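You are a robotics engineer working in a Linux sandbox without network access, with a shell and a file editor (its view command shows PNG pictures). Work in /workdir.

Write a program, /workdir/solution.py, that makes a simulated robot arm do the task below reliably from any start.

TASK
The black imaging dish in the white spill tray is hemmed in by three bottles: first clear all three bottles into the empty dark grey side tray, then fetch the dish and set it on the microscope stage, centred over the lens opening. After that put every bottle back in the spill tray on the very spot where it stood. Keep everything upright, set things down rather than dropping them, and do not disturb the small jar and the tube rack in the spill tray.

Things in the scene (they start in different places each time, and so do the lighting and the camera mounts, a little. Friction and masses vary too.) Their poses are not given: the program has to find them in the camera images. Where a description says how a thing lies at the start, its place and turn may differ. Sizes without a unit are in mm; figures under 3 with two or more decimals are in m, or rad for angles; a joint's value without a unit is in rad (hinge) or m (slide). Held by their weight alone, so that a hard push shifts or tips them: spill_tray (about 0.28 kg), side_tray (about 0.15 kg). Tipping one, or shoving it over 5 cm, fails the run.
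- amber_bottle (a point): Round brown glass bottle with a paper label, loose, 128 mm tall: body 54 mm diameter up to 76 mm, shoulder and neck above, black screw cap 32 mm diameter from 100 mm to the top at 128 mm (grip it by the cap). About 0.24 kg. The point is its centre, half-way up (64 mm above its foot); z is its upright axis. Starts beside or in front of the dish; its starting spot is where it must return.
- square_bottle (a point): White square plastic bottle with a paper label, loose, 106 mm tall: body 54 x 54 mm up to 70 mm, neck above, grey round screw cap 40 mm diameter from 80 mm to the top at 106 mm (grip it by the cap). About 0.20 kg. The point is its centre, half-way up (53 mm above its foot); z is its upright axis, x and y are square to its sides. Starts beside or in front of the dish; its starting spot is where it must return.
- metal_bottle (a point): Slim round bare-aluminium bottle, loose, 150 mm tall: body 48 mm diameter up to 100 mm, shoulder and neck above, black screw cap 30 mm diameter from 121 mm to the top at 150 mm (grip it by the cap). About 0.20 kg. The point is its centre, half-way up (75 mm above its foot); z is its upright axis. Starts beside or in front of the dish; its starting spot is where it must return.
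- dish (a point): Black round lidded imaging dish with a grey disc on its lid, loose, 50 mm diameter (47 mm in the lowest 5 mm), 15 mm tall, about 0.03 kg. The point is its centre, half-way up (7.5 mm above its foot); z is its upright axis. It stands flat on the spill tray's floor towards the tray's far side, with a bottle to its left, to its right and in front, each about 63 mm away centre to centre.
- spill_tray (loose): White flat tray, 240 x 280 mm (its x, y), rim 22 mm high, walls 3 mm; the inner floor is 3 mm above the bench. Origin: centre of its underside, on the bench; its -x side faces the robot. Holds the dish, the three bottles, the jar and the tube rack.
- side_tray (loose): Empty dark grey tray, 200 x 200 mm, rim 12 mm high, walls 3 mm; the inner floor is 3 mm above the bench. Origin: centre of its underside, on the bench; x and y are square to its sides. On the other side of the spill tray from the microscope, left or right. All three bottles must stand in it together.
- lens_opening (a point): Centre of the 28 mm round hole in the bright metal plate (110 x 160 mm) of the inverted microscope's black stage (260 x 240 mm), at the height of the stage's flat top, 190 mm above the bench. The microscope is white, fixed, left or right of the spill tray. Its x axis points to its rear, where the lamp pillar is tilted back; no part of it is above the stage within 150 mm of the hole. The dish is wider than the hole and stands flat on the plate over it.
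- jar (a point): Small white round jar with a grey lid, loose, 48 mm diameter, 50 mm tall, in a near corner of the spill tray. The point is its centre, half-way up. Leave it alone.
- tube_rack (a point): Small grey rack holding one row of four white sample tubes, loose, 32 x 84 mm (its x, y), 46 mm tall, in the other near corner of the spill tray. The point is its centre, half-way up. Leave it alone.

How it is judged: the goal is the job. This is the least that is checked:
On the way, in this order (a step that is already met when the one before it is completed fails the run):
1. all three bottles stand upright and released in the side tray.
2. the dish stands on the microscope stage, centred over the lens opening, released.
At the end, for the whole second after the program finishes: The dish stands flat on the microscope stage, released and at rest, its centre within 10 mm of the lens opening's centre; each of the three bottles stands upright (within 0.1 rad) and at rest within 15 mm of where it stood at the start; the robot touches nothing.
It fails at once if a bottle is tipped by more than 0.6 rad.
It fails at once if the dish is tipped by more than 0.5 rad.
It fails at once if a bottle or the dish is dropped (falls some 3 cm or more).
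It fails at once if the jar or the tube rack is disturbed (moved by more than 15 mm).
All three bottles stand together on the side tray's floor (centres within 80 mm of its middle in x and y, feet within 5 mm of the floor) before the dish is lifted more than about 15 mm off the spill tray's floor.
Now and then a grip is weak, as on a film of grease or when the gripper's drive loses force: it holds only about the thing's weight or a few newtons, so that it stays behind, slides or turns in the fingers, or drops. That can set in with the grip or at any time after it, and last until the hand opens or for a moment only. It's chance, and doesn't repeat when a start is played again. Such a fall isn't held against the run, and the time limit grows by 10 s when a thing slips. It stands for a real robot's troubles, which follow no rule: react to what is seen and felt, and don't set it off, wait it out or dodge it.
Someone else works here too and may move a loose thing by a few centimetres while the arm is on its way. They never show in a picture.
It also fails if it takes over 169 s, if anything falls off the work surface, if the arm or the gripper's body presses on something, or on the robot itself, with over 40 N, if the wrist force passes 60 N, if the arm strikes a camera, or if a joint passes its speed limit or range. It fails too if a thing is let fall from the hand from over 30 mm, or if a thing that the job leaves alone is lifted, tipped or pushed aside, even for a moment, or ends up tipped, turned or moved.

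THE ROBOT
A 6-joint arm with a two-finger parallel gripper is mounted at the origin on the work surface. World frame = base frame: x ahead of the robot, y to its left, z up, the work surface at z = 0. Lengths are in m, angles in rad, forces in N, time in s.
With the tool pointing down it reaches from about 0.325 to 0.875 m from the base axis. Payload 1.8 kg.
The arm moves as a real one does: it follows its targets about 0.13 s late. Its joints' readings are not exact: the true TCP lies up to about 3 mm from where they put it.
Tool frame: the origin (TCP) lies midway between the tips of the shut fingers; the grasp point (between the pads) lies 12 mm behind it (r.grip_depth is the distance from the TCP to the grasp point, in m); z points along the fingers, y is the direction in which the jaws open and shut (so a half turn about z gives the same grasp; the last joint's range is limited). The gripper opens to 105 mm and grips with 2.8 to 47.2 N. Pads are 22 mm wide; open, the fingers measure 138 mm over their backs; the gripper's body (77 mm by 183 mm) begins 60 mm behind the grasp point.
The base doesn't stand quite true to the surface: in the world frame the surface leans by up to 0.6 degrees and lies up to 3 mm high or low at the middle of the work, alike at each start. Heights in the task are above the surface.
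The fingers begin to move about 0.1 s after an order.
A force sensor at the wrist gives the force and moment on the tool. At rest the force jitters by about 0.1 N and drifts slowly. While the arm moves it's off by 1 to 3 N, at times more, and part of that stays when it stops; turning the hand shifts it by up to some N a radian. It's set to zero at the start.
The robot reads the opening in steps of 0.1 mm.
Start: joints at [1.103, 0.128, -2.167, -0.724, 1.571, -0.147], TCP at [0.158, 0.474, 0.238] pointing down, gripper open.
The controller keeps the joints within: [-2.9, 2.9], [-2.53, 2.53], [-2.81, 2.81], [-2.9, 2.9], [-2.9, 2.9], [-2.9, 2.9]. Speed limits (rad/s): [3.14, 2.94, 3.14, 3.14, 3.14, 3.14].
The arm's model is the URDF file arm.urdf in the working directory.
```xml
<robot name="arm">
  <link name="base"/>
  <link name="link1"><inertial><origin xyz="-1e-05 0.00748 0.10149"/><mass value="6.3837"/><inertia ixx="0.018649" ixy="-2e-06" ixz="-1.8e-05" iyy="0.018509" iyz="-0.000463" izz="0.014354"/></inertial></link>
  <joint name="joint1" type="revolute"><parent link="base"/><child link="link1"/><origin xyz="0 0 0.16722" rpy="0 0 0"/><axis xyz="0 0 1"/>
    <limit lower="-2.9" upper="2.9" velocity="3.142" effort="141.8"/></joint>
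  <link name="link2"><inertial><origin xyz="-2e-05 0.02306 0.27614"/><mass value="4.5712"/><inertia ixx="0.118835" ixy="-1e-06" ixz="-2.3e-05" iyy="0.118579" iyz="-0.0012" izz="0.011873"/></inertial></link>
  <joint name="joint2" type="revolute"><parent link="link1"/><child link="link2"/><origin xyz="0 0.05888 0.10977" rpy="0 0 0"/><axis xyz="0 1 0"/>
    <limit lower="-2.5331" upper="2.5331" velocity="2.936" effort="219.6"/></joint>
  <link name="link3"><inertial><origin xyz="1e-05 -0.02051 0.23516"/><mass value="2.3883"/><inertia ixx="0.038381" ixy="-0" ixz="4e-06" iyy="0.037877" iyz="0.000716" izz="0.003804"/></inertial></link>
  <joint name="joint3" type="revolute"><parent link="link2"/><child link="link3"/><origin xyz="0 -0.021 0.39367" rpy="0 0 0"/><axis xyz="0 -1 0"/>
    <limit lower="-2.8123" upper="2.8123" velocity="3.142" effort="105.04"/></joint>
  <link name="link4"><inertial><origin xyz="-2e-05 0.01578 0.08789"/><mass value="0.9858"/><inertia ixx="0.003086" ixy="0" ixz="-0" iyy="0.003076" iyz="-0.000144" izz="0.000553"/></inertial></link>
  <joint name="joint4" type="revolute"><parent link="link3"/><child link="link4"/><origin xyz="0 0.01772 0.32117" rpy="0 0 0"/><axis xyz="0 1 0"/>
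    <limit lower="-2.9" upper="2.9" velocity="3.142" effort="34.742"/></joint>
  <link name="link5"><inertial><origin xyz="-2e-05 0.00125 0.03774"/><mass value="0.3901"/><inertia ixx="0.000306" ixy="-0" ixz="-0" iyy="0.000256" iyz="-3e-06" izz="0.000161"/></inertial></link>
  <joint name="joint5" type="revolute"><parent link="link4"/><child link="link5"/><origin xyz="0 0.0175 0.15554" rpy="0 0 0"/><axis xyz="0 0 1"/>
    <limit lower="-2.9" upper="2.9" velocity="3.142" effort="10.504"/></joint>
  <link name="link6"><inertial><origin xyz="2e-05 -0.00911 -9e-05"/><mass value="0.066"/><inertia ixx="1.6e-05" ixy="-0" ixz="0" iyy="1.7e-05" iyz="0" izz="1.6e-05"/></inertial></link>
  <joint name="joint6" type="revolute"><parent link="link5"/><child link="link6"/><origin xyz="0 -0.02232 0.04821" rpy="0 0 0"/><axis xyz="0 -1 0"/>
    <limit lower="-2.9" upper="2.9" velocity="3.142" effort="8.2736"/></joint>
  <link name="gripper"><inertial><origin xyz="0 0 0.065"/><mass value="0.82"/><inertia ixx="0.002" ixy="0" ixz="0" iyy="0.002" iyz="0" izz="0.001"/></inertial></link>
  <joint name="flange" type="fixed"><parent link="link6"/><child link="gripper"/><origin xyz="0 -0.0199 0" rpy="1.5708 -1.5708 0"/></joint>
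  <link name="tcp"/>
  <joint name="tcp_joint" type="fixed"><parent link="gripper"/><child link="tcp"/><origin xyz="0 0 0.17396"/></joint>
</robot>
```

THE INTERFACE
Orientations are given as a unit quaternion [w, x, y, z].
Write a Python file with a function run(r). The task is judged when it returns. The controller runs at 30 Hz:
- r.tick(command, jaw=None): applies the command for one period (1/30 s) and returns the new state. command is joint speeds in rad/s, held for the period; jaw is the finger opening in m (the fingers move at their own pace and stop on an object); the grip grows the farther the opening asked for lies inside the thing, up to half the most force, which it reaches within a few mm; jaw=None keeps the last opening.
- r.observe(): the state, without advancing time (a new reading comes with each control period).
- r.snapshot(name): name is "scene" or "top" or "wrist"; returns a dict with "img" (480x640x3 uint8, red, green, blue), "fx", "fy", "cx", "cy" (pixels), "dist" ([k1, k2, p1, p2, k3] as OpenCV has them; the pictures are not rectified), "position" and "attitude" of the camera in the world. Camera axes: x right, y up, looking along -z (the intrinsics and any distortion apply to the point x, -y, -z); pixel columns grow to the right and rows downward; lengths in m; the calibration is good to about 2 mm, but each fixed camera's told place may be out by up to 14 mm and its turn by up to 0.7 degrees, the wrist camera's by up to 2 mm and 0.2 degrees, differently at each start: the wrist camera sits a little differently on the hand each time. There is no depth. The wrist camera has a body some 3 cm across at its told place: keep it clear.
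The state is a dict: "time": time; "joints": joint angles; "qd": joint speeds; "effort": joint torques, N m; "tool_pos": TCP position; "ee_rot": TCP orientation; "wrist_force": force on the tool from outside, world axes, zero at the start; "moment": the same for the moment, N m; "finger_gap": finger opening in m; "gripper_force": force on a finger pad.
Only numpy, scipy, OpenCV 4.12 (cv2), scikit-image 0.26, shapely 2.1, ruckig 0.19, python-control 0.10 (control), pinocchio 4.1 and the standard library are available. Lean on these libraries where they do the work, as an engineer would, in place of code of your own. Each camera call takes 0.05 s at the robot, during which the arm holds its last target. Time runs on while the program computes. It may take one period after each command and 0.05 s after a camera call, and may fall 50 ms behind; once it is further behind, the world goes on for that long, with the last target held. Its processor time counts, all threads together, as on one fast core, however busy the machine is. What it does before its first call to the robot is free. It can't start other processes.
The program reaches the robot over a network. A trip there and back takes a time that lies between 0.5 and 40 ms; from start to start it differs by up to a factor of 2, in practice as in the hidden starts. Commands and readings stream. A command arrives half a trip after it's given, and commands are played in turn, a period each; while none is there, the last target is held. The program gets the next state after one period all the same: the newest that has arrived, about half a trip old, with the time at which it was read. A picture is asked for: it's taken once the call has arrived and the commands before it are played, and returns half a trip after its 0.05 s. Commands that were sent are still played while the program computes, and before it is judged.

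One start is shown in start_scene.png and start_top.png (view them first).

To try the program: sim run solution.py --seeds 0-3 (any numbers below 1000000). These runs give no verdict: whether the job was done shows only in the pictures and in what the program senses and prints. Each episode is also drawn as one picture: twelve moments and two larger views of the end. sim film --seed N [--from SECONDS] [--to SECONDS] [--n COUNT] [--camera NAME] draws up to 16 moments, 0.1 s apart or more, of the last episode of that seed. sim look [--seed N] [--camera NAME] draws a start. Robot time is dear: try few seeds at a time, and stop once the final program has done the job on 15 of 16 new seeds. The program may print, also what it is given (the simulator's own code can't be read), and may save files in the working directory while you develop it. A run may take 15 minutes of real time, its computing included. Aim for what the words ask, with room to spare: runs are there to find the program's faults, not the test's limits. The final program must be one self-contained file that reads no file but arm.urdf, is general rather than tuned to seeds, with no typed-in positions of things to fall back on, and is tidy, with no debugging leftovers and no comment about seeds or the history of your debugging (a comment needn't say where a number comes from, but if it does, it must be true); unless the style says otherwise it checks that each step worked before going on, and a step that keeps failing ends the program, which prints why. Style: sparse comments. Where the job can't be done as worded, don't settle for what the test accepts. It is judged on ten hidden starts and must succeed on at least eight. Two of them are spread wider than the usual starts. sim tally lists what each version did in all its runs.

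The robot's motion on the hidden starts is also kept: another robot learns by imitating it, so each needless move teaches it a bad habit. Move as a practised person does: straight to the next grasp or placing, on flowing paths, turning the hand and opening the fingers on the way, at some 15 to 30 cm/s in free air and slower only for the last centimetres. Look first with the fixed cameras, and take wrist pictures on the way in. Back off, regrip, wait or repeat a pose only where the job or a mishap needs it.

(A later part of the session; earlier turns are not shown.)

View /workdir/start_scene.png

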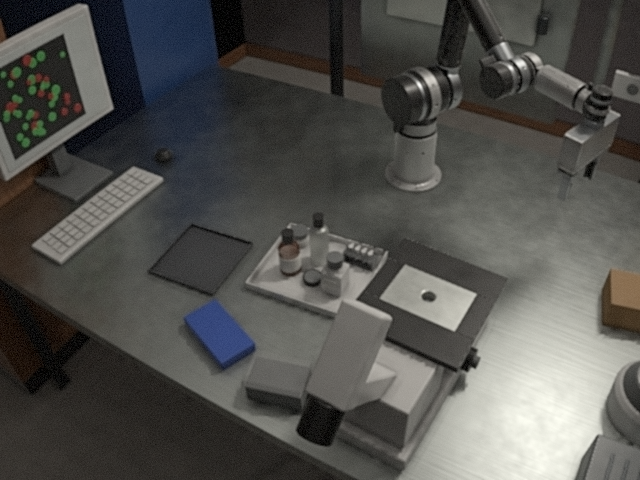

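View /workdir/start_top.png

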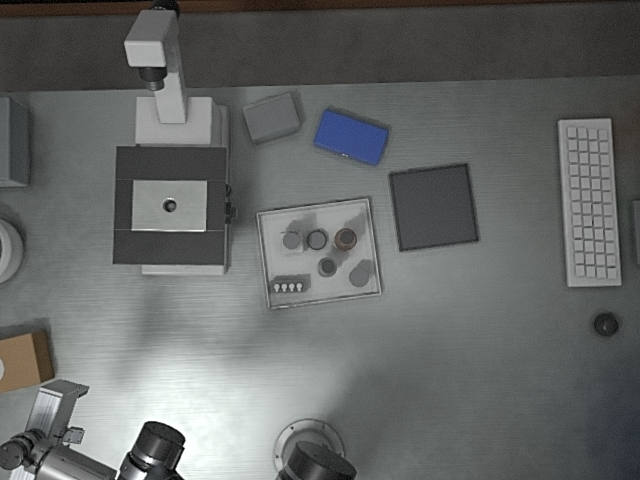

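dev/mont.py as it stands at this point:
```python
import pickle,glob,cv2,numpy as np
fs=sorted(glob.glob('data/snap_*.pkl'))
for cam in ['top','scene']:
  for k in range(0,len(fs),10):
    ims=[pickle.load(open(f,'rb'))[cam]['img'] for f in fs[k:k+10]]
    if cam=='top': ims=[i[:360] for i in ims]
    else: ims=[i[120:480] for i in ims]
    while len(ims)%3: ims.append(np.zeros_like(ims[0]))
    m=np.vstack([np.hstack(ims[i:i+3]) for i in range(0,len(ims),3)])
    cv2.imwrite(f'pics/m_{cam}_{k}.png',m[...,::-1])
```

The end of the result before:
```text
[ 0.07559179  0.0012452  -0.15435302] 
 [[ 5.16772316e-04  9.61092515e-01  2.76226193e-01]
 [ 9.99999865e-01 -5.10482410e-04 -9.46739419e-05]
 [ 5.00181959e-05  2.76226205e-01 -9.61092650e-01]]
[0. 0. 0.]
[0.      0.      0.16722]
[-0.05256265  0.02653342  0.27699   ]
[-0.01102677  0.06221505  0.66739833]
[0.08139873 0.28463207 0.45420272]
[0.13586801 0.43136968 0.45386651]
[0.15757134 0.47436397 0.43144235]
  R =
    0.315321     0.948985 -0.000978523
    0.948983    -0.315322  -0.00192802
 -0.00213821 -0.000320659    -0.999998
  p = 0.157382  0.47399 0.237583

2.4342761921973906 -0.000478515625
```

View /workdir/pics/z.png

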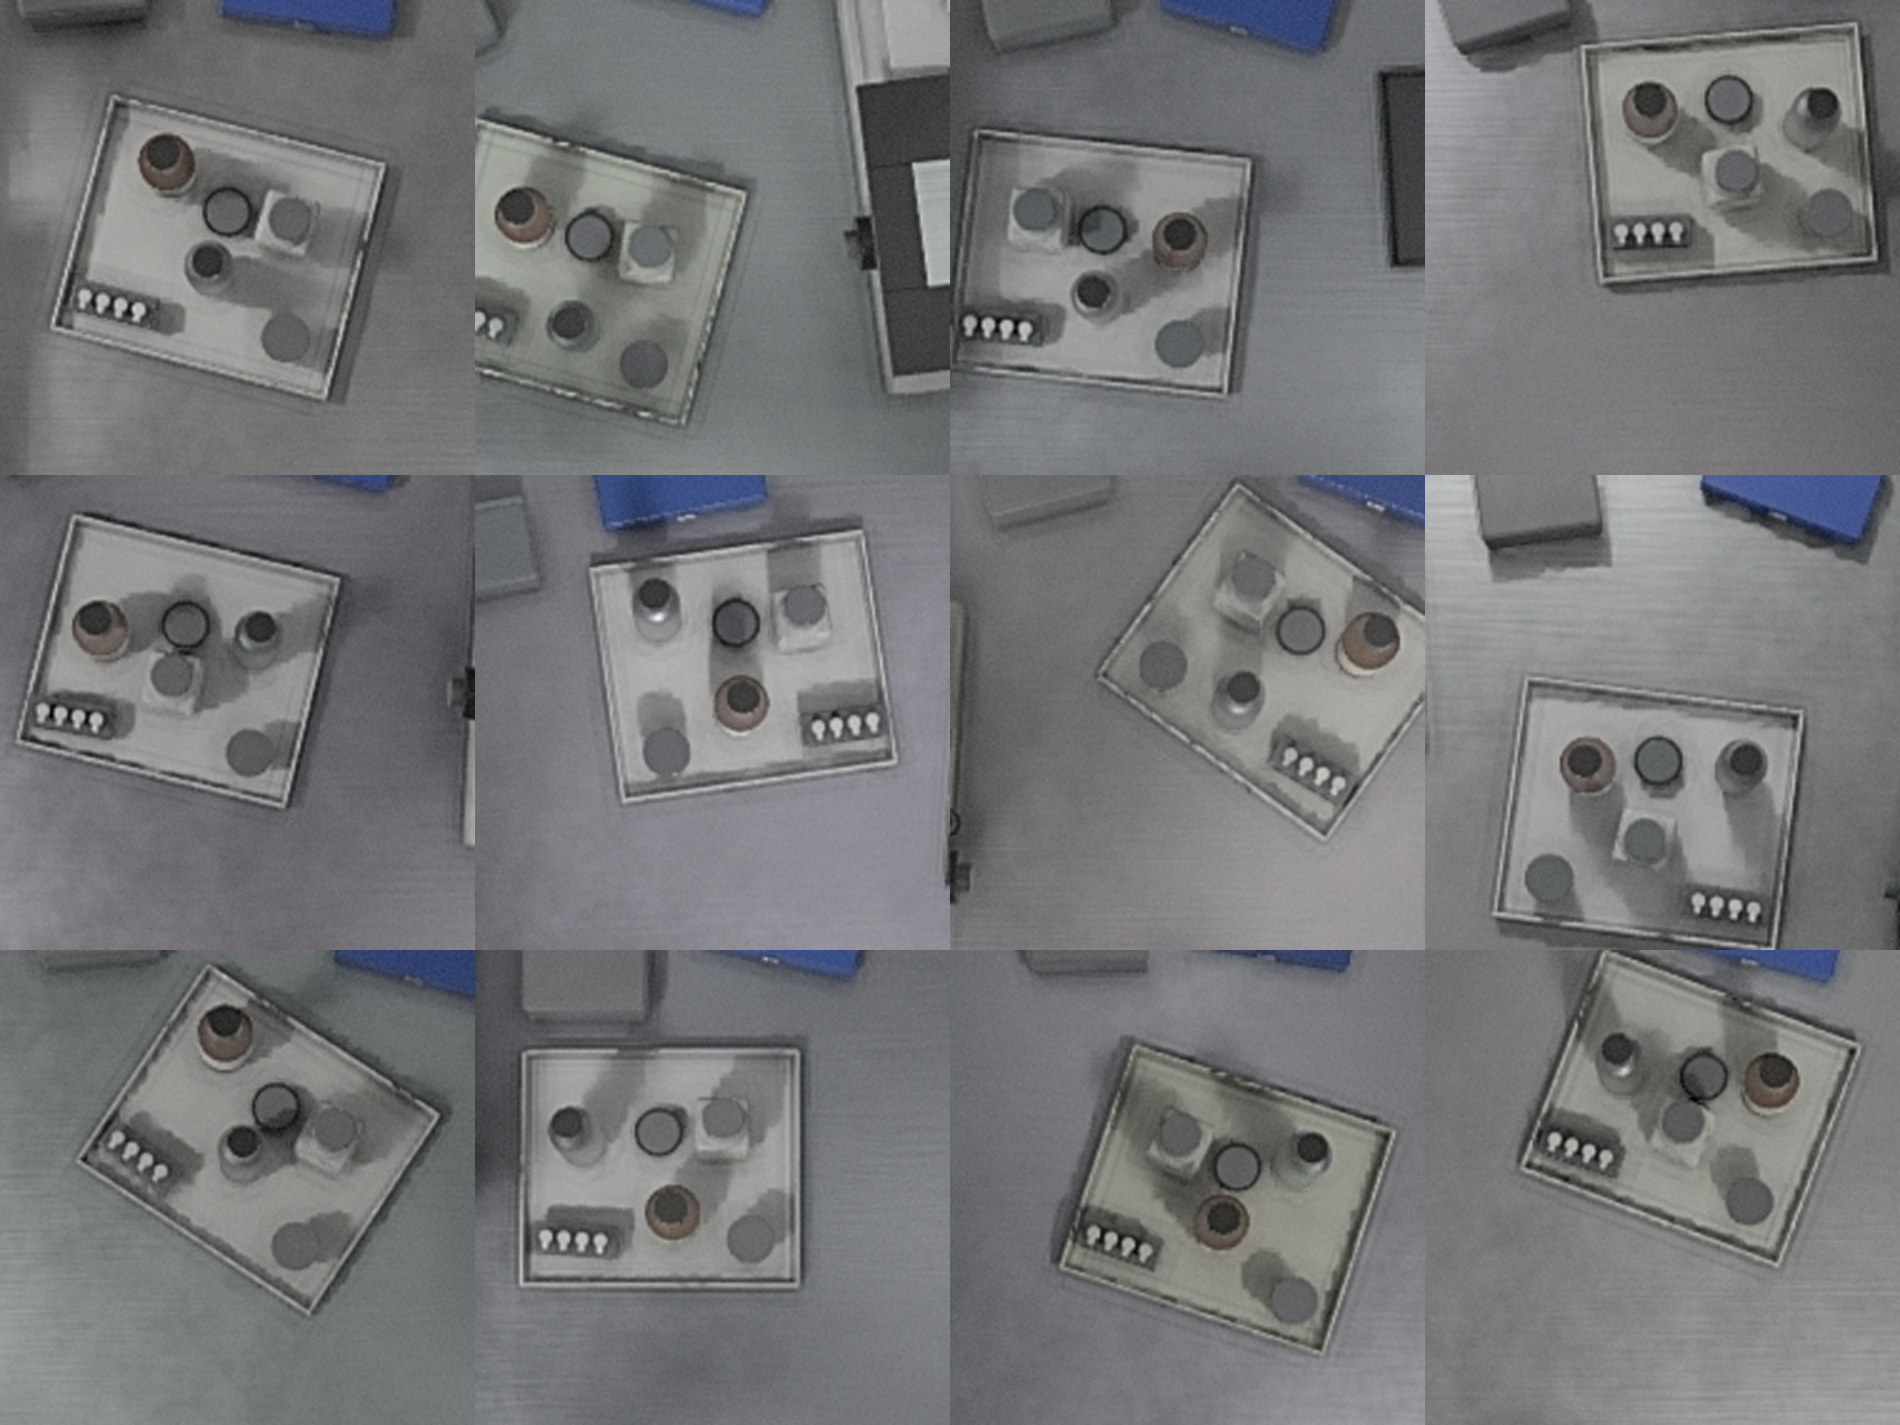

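```bash
cd /workdir; cat > dev/p_vision.py <<'E'
"""Clear three bottles, set the dish over the microscope's lens, put the bottles back."""
import itertools
from dataclasses import dataclass

import cv2
import numpy as np
import pinocchio as pin
from scipy.spatial.transform import Rotation

cv2.setNumThreads(1)

DT = 1 / 30
FLOOR = 0.003
STAGE = 0.190


class Failure(Exception):
    pass


def rot(a):
    return np.array([[np.cos(a), -np.sin(a)], [np.sin(a), np.cos(a)]])


def wrap(a, period=2 * np.pi):
    return (a + period / 2) % period - period / 2


def dist(a, b):
    return float(np.hypot(a[0] - b[0], a[1] - b[1]))


def matrix(quat):
    return Rotation.from_quat(quat, scalar_first=True).as_matrix()


# ---------------------------------------------------------------- vision
# An outline is rows of (x, y, nx, ny), the normal pointing to the brighter side.

def circle(radius, sign=1):
    a = np.linspace(0, 2 * np.pi, 120, endpoint=False)
    n = np.c_[np.cos(a), np.sin(a)]
    return np.c_[radius * n, sign * n]


def rectangle(sx, sy, sign=1):
    t = np.linspace(-0.47, 0.47, 100)[:, None]
    sides = []
    for n in np.array([[1.0, 0], [0, 1], [-1, 0], [0, -1]]):
        points = (n / 2 + t * n[::-1]) * (sx, sy)
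        sides.append(np.c_[points, np.tile(sign * n, (len(t), 1))])
    return np.vstack(sides)


SPILL_RIM = np.r_[rectangle(0.243, 0.283, -1), rectangle(0.231, 0.271)]
SIDE_RIM = rectangle(0.200, 0.200)
PLATE = rectangle(0.110, 0.160, -1)
STAGE_TOP = np.r_[PLATE, PLATE, rectangle(0.260, 0.240)]


@dataclass
class Match:
    xy: np.ndarray
    yaw: float
    score: float


class View:
    """One picture, read as plan views of level planes."""

    def __init__(self, shot, shift=(0, 0)):
        self.shot = shot
        self.origin = np.asarray(shot["position"]) + np.r_[shift, 0]
        self.axes = matrix(shot["attitude"]) * (1, -1, -1)
        self.grey = cv2.cvtColor(shot["img"], cv2.COLOR_RGB2GRAY).astype(np.float32)

    def plan(self, image, centre, half, z, res):
        """The plane at height z round centre; rows run along x and columns along y."""
        s = self.shot
        n = np.ceil(np.broadcast_to(half, 2) / res).astype(int)
        corner = np.r_[centre - n * res, z] - self.origin
        to_ray = self.axes.T @ np.c_[(0, res, 0), (res, 0, 0), corner]
        k = np.array([[s["fx"], 0, s["cx"]], [0, s["fy"], s["cy"]], [0, 0, 1]])
        size = (int(2 * n[1] + 1), int(2 * n[0] + 1))
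        u, v = cv2.initUndistortRectifyMap(k, np.asarray(s["dist"]), np.eye(3),
                                           np.linalg.inv(to_ray), size, cv2.CV_32FC1)
        return cv2.remap(image, u, v, cv2.INTER_LINEAR, borderMode=cv2.BORDER_REPLICATE)

    def edges(self, centre, half, z, res):
        g = np.log(cv2.GaussianBlur(self.plan(self.grey, centre, half, z, res), (0, 0), 0.8) + 15)
        gx, gy = cv2.Sobel(g, -1, 0, 1, scale=1 / 8), cv2.Sobel(g, -1, 1, 0, scale=1 / 8)
        soft = np.sqrt(gx * gx + gy * gy + 0.025 ** 2)
        return cv2.merge([gx / soft, gy / soft])

    def find(self, outline, z, centre, reach, res, yaws=(0.0,), allowed=None):
        """Best place of an outline at height z within reach of centre; the score is 0 to 1."""
        centre = np.asarray(centre, float)
        m = int(np.hypot(*outline[:, :2].T).max() / res) + 2
        n = np.ceil(np.broadcast_to(reach, 2) / res).astype(int)
        edges = self.edges(centre, (n + m - 0.5) * res, z, res)
        grid = centre + res * np.stack(np.mgrid[-n[0]:n[0] + 1, -n[1]:n[1] + 1], -1)
        mask = 1 if allowed is None else allowed(grid)
        maps = np.array([cv2.matchTemplate(edges, kernel(outline, yaw, m, res), cv2.TM_CCORR)
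                         for yaw in yaws])
        at = np.unravel_index(np.argmax(maps * mask), maps.shape)
        fine = [peak_offset(maps, at, axis) for axis in range(3)]
        yaw = np.interp(at[0] + fine[0], np.arange(len(yaws)), yaws)
        return Match(grid[at[1:]] + res * np.array(fine[1:]), float(yaw), float(maps[at]))

    def brownness(self, xy, z):
        patch = self.plan(self.shot["img"], xy, 0.024, z, 0.003).astype(float) + 10
        return float(np.percentile(np.log(patch[..., 0] / patch[..., 1]), 80))


def kernel(outline, yaw, m, res):
    p = outline[:, :2] @ rot(yaw).T / res + m
    normals = outline[:, 2:] @ rot(yaw).T / len(outline)
    base = np.floor(p).astype(int)
    k = np.zeros((2 * m + 1, 2 * m + 1, 2), np.float32)
    for step in itertools.product((0, 1), repeat=2):
        cell = base + step
        np.add.at(k, tuple(cell.T), normals * np.prod(1 - abs(p - cell), 1)[:, None])
    return k


def peak_offset(maps, at, axis):
    if not 0 < at[axis] < maps.shape[axis] - 1:
        return 0.0
    a, b, c = (maps[at[:axis] + (at[axis] + d,) + at[axis + 1:]] for d in (-1, 0, 1))
    return float(np.clip((c - a) / max(2 * (2 * b - a - c), 1e-6), -0.5, 0.5))
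E
cat > dev/t_top.py <<'E'
import sys,pickle,glob,time
sys.path.insert(0,'dev')
from p_vision import *
fs=sorted(glob.glob('data/snap_*.pkl'))
def away(c,r): return lambda g: np.linalg.norm(g-c,axis=-1)>r
out=[]
for f in fs:
    d=pickle.load(open(f,'rb'));t=time.process_time()
    v=View(d['top'])
    def two(o,z,c,reach,span,allowed=None):
        m=v.find(o,z,c,reach,0.006,np.arange(-span,span+.01,0.07),allowed)
        return v.find(o,z,m.xy,0.012,0.002,m.yaw+np.linspace(-.06,.06,7)),m.score
    st,s1=two(STAGE_TOP,STAGE,(0.5,0),(0.3,0.75),0.7)
    side=-np.sign(st.xy[1])
    m=v.find(SPILL_RIM,0.022,(0.55,0),(0.22,0.25),0.003,np.arange(-.9,.91,0.035),away(st.xy,0.2));s2=m.score
    sp=v.find(SPILL_RIM,0.022,m.xy,0.008,0.002,m.yaw+np.linspace(-.03,.03,5))
    sd,s3=two(SIDE_RIM,0.012,(0.5,sp.xy[1]+side*0.45),(0.3,0.25),0.8)
    T=time.process_time()-t
    loc=lambda p:sp.xy+rot(sp.yaw)@p
    inside=lambda g:(abs((g-sp.xy)@rot(sp.yaw))<(0.1,0.12)).all(-1)
    dish=v.find(np.r_[circle(.026),circle(.0195,-1)],0.018,sp.xy,0.16,0.0015,allowed=inside)
    r=[]
    for n,rad,h in[('amber',.016,.131),('sq',.02,.109),('metal',.015,.153),('jar',.024,.053)]:
        got=[]
        for k in range(4):
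            m=v.find(circle(rad),h,sp.xy,0.16,0.0015,allowed=lambda g:inside(g)&np.all([away(x.xy,0.03)(g) for x in got+[dish]],0))
            got.append(m)
        r.append(n+' '+' '.join('(%d,%d %.2f b%.2f)'%(*(1000*(m.xy-dish.xy)@rot(sp.yaw)),m.score,v.brownness(m.xy,h-.04)) for m in got[:3]))
    print('stage',st.xy.round(3),'%.2f %.2f %.2f'%(st.yaw,s1,st.score),'spill',sp.xy.round(3),'%.2f %.2f %.2f'%(sp.yaw,s2,sp.score),'side',sd.xy.round(3),'%.2f %.2f %.2f'%(sd.yaw,s3,sd.score),'dish',(1000*(dish.xy-sp.xy)@rot(sp.yaw)).round(),'%.2f'%dish.score,'T%.2f'%T)
    for x in r:print('     ',x)
E
python dev/t_top.py
```

```text
stage [0.489 0.444] -0.14 0.89 0.80 spill [0.555 0.011] -0.25 0.48 0.67 side [ 0.423 -0.453] -0.14 0.97 0.96 dish [24. -1.] 0.96 T0.80
      amber (27,65 0.95 b0.11) (-57,0 0.92 b0.00) (-121,30 0.75 b0.01)
      sq (-2,-64 0.85 b0.01) (-64,2 0.84 b0.00) (-120,78 0.80 b0.00)
      metal (24,63 0.96 b0.11) (-60,-1 0.96 b0.00) (-122,82 0.77 b0.00)
      jar (-57,3 0.89 b0.00) (-108,-87 0.89 b0.00) (5,-68 0.72 b0.00)
stage [ 0.56  -0.291] 0.14 0.95 0.97 spill [0.506 0.111] -0.25 0.39 0.55 side [0.425 0.457] -0.02 0.97 0.96 dish [ 49. -13.] 0.96 T0.79
      amber (0,61 0.92 b0.10) (-86,-11 0.85 b-0.02) (-90,38 0.59 b-0.03)
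      sq (-85,-13 0.82 b-0.02) (0,-64 0.80 b-0.03) (-106,48 0.72 b-0.03)
      metal (-1,58 0.95 b0.10) (-89,-13 0.89 b-0.02) (-110,65 0.66 b-0.02)
      jar (-107,-85 0.93 b-0.02) (-90,-7 0.86 b-0.03) (-103,53 0.56 b-0.03)
stage [0.475 0.384] -0.15 0.93 0.89 spill [0.533 0.052] -0.10 0.48 0.84 side [ 0.636 -0.335] 0.06 0.98 0.98 dish [34.  1.] 0.95 T0.77
      amber (-66,-4 0.95 b-0.01) (-5,-78 0.95 b0.06) (-109,35 0.70 b-0.01)
      sq (-72,-3 0.89 b0.00) (4,58 0.89 b-0.01) (-108,50 0.75 b-0.01)
      metal (-8,-79 0.98 b0.06) (-68,-6 0.96 b0.00) (-112,68 0.74 b-0.01)
      jar (-105,-90 0.92 b-0.02) (-66,0 0.91 b0.00) (8,63 0.81 b-0.01)
stage [ 0.526 -0.418] 0.02 0.98 0.98 spill [ 0.62  -0.115] 0.09 0.64 0.83 side [0.446 0.322] -0.10 0.98 0.91 dish [54. -5.] 0.98 T0.79
      amber (-10,81 0.97 b0.06) (-27,-80 0.93 b-0.01) (-137,63 0.80 b-0.01)
      sq (-83,2 0.84 b-0.01) (-27,-74 0.80 b-0.01) (-133,91 0.70 b-0.01)
      metal (-13,81 0.97 b0.06) (-30,-77 0.95 b-0.01) (-138,64 0.75 b-0.01)
      jar (-22,-83 0.89 b-0.01) (-79,0 0.80 b-0.01) (-136,91 0.71 b-0.01)
stage [ 0.553 -0.386] -0.07 0.97 0.97 spill [0.6   0.012] -0.25 0.49 0.89 side [0.414 0.463] -0.15 0.98 0.99 dish [38.  1.] 0.90 T0.81
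      amber (-29,78 0.96 b0.08) (0,-74 0.91 b0.00) (-115,32 0.77 b0.00)
      sq (-61,-4 0.73 b0.00) (-6,-72 0.73 b-0.01) (-116,-92 0.73 b0.00)
      metal (-32,74 0.97 b0.08) (-4,-75 0.95 b0.00) (-116,30 0.76 b0.00)
      jar (-113,-92 0.86 b0.00) (3,-72 0.84 b-0.01) (-114,49 0.73 b0.00)
stage [0.542 0.428] -0.14 0.95 0.98 spill [ 0.61  -0.077] 0.11 0.37 0.64 side [ 0.475 -0.381] -0.11 0.97 0.98 dish [44.  1.] 0.97 T0.85
      amber (21,76 0.94 b0.01) (-86,8 0.89 b0.08) (-124,-52 0.74 b-0.01)
      sq (-5,-62 0.88 b-0.01) (-123,-101 0.73 b-0.01) (-79,11 0.65 b0.07)
      metal (18,76 0.96 b0.01) (-88,9 0.94 b0.08) (-128,-53 0.72 b-0.01)
      jar (26,76 0.85 b0.01) (-119,86 0.84 b-0.01) (1,-67 0.71 b-0.00)
stage [0.406 0.285] -0.03 0.96 0.98 spill [ 0.624 -0.142] -0.61 0.40 0.73 side [ 0.459 -0.409] -0.04 0.97 0.96 dish [38.  2.] 0.96 T0.76
      amber (-95,9 0.94 b0.01) (21,-61 0.90 b0.10) (-124,-56 0.71 b0.01)
      sq (-118,-87 0.77 b0.00) (-2,63 0.72 b0.01) (-96,14 0.62 b0.01)
      metal (-98,9 0.96 b0.01) (16,-60 0.90 b0.10) (-57,45 0.66 b0.01)
      jar (-113,87 0.91 b0.00) (-93,9 0.79 b0.00) (-112,-67 0.65 b0.00)
stage [ 0.389 -0.367] -0.08 0.96 0.99 spill [ 0.462 -0.007] -0.09 0.59 0.85 side [0.599 0.33 ] 0.10 0.97 0.94 dish [52. -3.] 0.96 T0.80
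      amber (-17,64 0.95 b0.07) (2,-83 0.93 b0.00) (-133,-50 0.73 b0.00)
      sq (0,-85 0.87 b0.00) (-82,0 0.86 b0.00) (-133,-80 0.77 b0.00)
      metal (-19,63 0.97 b0.07) (0,-81 0.95 b0.00) (-133,-70 0.70 b0.00)
      jar (6,-82 0.89 b0.00) (-130,88 0.86 b-0.01) (-14,61 0.66 b0.07)
stage [ 0.546 -0.418] 0.08 0.96 0.99 spill [ 0.63  -0.037] -0.57 0.52 0.83 side [0.567 0.369] 0.12 0.98 0.96 dish [37.  1.] 0.95 T0.80
      amber (27,78 0.91 b0.09) (-59,2 0.91 b0.00) (-26,-25 0.67 b0.00)
      sq (-64,0 0.81 b0.00) (1,-64 0.74 b0.00) (-122,60 0.65 b0.00)
      metal (-61,0 0.96 b0.00) (23,75 0.93 b0.09) (-125,80 0.71 b0.00)
      jar (-107,-94 0.77 b0.00) (-58,5 0.75 b0.00) (-113,85 0.60 b0.00)
stage [0.591 0.362] -0.11 0.92 0.92 spill [0.576 0.048] -0.04 0.48 0.87 side [ 0.532 -0.446] 0.10 0.98 0.98 dish [37.  1.] 0.96 T0.79
      amber (-5,78 0.90 b0.00) (-85,-18 0.87 b0.09) (-118,43 0.76 b0.00)
      sq (-11,79 0.87 b-0.01) (1,-67 0.78 b0.00) (-80,-22 0.73 b0.08)
      metal (-8,75 0.93 b0.00) (-87,-19 0.91 b0.08) (-117,78 0.74 b0.00)
      jar (-109,-93 0.87 b0.00) (-2,85 0.86 b-0.01) (-86,-10 0.63 b0.09)
stage [0.472 0.36 ] 0.08 0.97 0.99 spill [ 0.558 -0.086] -0.30 0.52 0.70 side [ 0.473 -0.467] -0.04 0.97 0.94 dish [21.  2.] 0.97 T0.79
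      amber (-63,-1 0.95 b0.09) (26,-60 0.94 b0.00) (-116,57 0.77 b0.00)
      sq (21,-62 0.81 b0.00) (-113,67 0.73 b0.00) (1,64 0.73 b0.00)
      metal (-65,-1 0.97 b0.09) (23,-58 0.97 b0.00) (-117,56 0.77 b0.00)
      jar (-112,-91 0.81 b0.00) (31,-63 0.81 b0.00) (-107,87 0.75 b0.00)
stage [0.381 0.47 ] -0.14 0.97 0.99 spill [ 0.599 -0.047] -0.36 0.56 0.87 side [ 0.514 -0.437] -0.11 0.98 0.97 dish [35. -1.] 0.94 T0.77
      amber (-19,82 0.92 b-0.01) (14,-64 0.91 b0.11) (-123,108 0.82 b-0.01)
      sq (-118,83 0.73 b-0.01) (-61,0 0.67 b-0.01) (-108,-85 0.63 b-0.01)
      metal (-23,80 0.96 b-0.01) (10,-63 0.90 b0.11) (-123,106 0.82 b-0.01)
      jar (-104,-86 0.92 b-0.01) (-112,67 0.78 b-0.01) (-16,83 0.73 b-0.01)
stage [ 0.507 -0.252] -0.10 0.95 0.96 spill [0.624 0.027] -0.09 0.38 0.60 side [0.424 0.488] -0.12 0.98 0.98 dish [24. -0.] 0.94 T0.70
      amber (14,77 0.95 b0.11) (32,-69 0.93 b-0.01) (-121,-62 0.82 b-0.01)
      sq (-62,0 0.89 b-0.01) (-118,-73 0.76 b-0.01) (-122,-108 0.76 b-0.01)
      metal (28,-69 0.96 b-0.01) (9,75 0.95 b0.10) (-122,-63 0.81 b-0.01)
      jar (-113,91 0.83 b-0.01) (-116,-71 0.71 b-0.01) (-57,3 0.59 b-0.01)
stage [ 0.45  -0.319] -0.08 0.96 0.99 spill [0.535 0.017] -0.26 0.39 0.48 side [0.475 0.311] -0.15 0.98 0.97 dish [ 48. -11.] 0.96 T0.69
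      amber (19,82 0.96 b-0.01) (0,-63 0.90 b0.07) (-114,-58 0.77 b0.00)
      sq (-62,-5 0.90 b0.00) (14,82 0.83 b-0.02) (6,-68 0.77 b0.07)
      metal (16,80 0.97 b-0.01) (-1,-63 0.95 b0.07) (-114,-58 0.79 b0.00)
      jar (22,86 0.83 b-0.02) (-117,81 0.76 b0.00) (-111,52 0.68 b0.00)
stage [ 0.517 -0.45 ] 0.11 0.94 0.96 spill [0.642 0.049] 0.35 0.40 0.65 side [0.536 0.371] 0.07 0.95 0.93 dish [35. 13.] 0.95 T0.70
      amber (11,67 0.92 b0.00) (-70,4 0.85 b0.09) (-126,59 0.78 b0.00)
      sq (7,64 0.89 b0.00) (-1,-60 0.79 b0.00) (-124,56 0.71 b0.00)
      metal (7,65 0.95 b0.00) (-72,4 0.90 b0.09) (-128,59 0.77 b0.00)
      jar (18,68 0.91 b0.00) (-110,-81 0.87 b0.00) (7,-63 0.82 b0.00)
stage [0.5   0.484] -0.14 0.97 0.95 spill [ 0.549 -0.101] 0.05 0.33 0.41 side [ 0.595 -0.379] -0.04 0.98 0.99 dish [50.  8.] 0.92 T0.73
      amber (-86,5 0.89 b0.01) (6,77 0.86 b0.03) (-127,-36 0.74 b0.01)
      sq (-84,8 0.84 b0.01) (0,-59 0.81 b0.00) (-119,-82 0.73 b0.00)
      metal (-88,6 0.89 b0.01) (4,77 0.87 b0.03) (-127,-34 0.76 b0.01)
      jar (-85,3 0.84 b0.01) (-121,-51 0.80 b0.00) (5,-65 0.76 b0.00)
stage [ 0.4   -0.263] -0.05 0.94 0.95 spill [0.466 0.073] -0.05 0.42 0.70 side [0.505 0.401] 0.10 0.97 0.96 dish [26.  2.] 0.96 T0.80
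      amber (11,-68 0.94 b0.00) (-63,-1 0.86 b0.11) (-110,-66 0.82 b-0.01)
      sq (-3,61 0.89 b-0.01) (8,-76 0.82 b0.00) (-107,-112 0.71 b-0.01)
      metal (8,-71 0.95 b0.00) (-63,-2 0.94 b0.11) (-110,-67 0.85 b-0.01)
      jar (-109,82 0.88 b-0.01) (7,-72 0.86 b0.00) (-66,-3 0.69 b0.11)
stage [ 0.601 -0.376] -0.13 0.95 0.96 spill [ 0.581 -0.074] -0.14 0.41 0.64 side [0.399 0.249] 0.02 0.98 0.97 dish [36.  3.] 0.96 T0.73
      amber (-20,-82 0.96 b0.11) (-62,-4 0.88 b-0.01) (-113,-55 0.66 b0.00)
      sq (0,60 0.87 b0.01) (-67,-4 0.86 b-0.01) (-111,-86 0.72 b0.00)
      metal (-23,-80 0.96 b0.11) (-64,-4 0.93 b-0.01) (-116,-56 0.71 b0.00)
      jar (-66,-2 0.93 b-0.01) (-109,83 0.82 b0.01) (-104,-71 0.61 b0.00)
stage [0.597 0.325] -0.04 0.92 0.96 spill [0.516 0.045] -0.12 0.42 0.84 side [ 0.47  -0.404] 0.04 0.97 0.94 dish [38.  1.] 0.95 T0.75
      amber (-65,7 0.90 b-0.01) (-1,58 0.83 b0.07) (-120,-57 0.69 b-0.01)
      sq (0,-65 0.82 b-0.00) (-65,6 0.81 b-0.01) (-116,-68 0.71 b-0.01)
      metal (-3,56 0.92 b0.07) (-68,9 0.91 b-0.01) (-120,-59 0.73 b-0.01)
      jar (-67,13 0.80 b-0.01) (-107,82 0.77 b-0.01) (-114,-67 0.72 b-0.01)
stage [ 0.401 -0.249] -0.12 0.94 0.95 spill [0.481 0.051] -0.34 0.47 0.66 side [0.561 0.367] 0.02 0.97 0.97 dish [69. 13.] 0.96 T0.81
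      amber (-32,-86 0.95 b0.07) (-50,72 0.94 b-0.01) (-131,-56 0.77 b0.00)
      sq (-84,-13 0.91 b0.00) (-128,-65 0.79 b0.00) (-126,-117 0.73 b0.00)
      metal (-32,-86 0.96 b0.07) (-51,69 0.96 b-0.01) (-130,-57 0.83 b0.00)
      jar (-131,75 0.82 b0.00) (-133,-63 0.74 b0.00) (-50,75 0.73 b-0.01)
```

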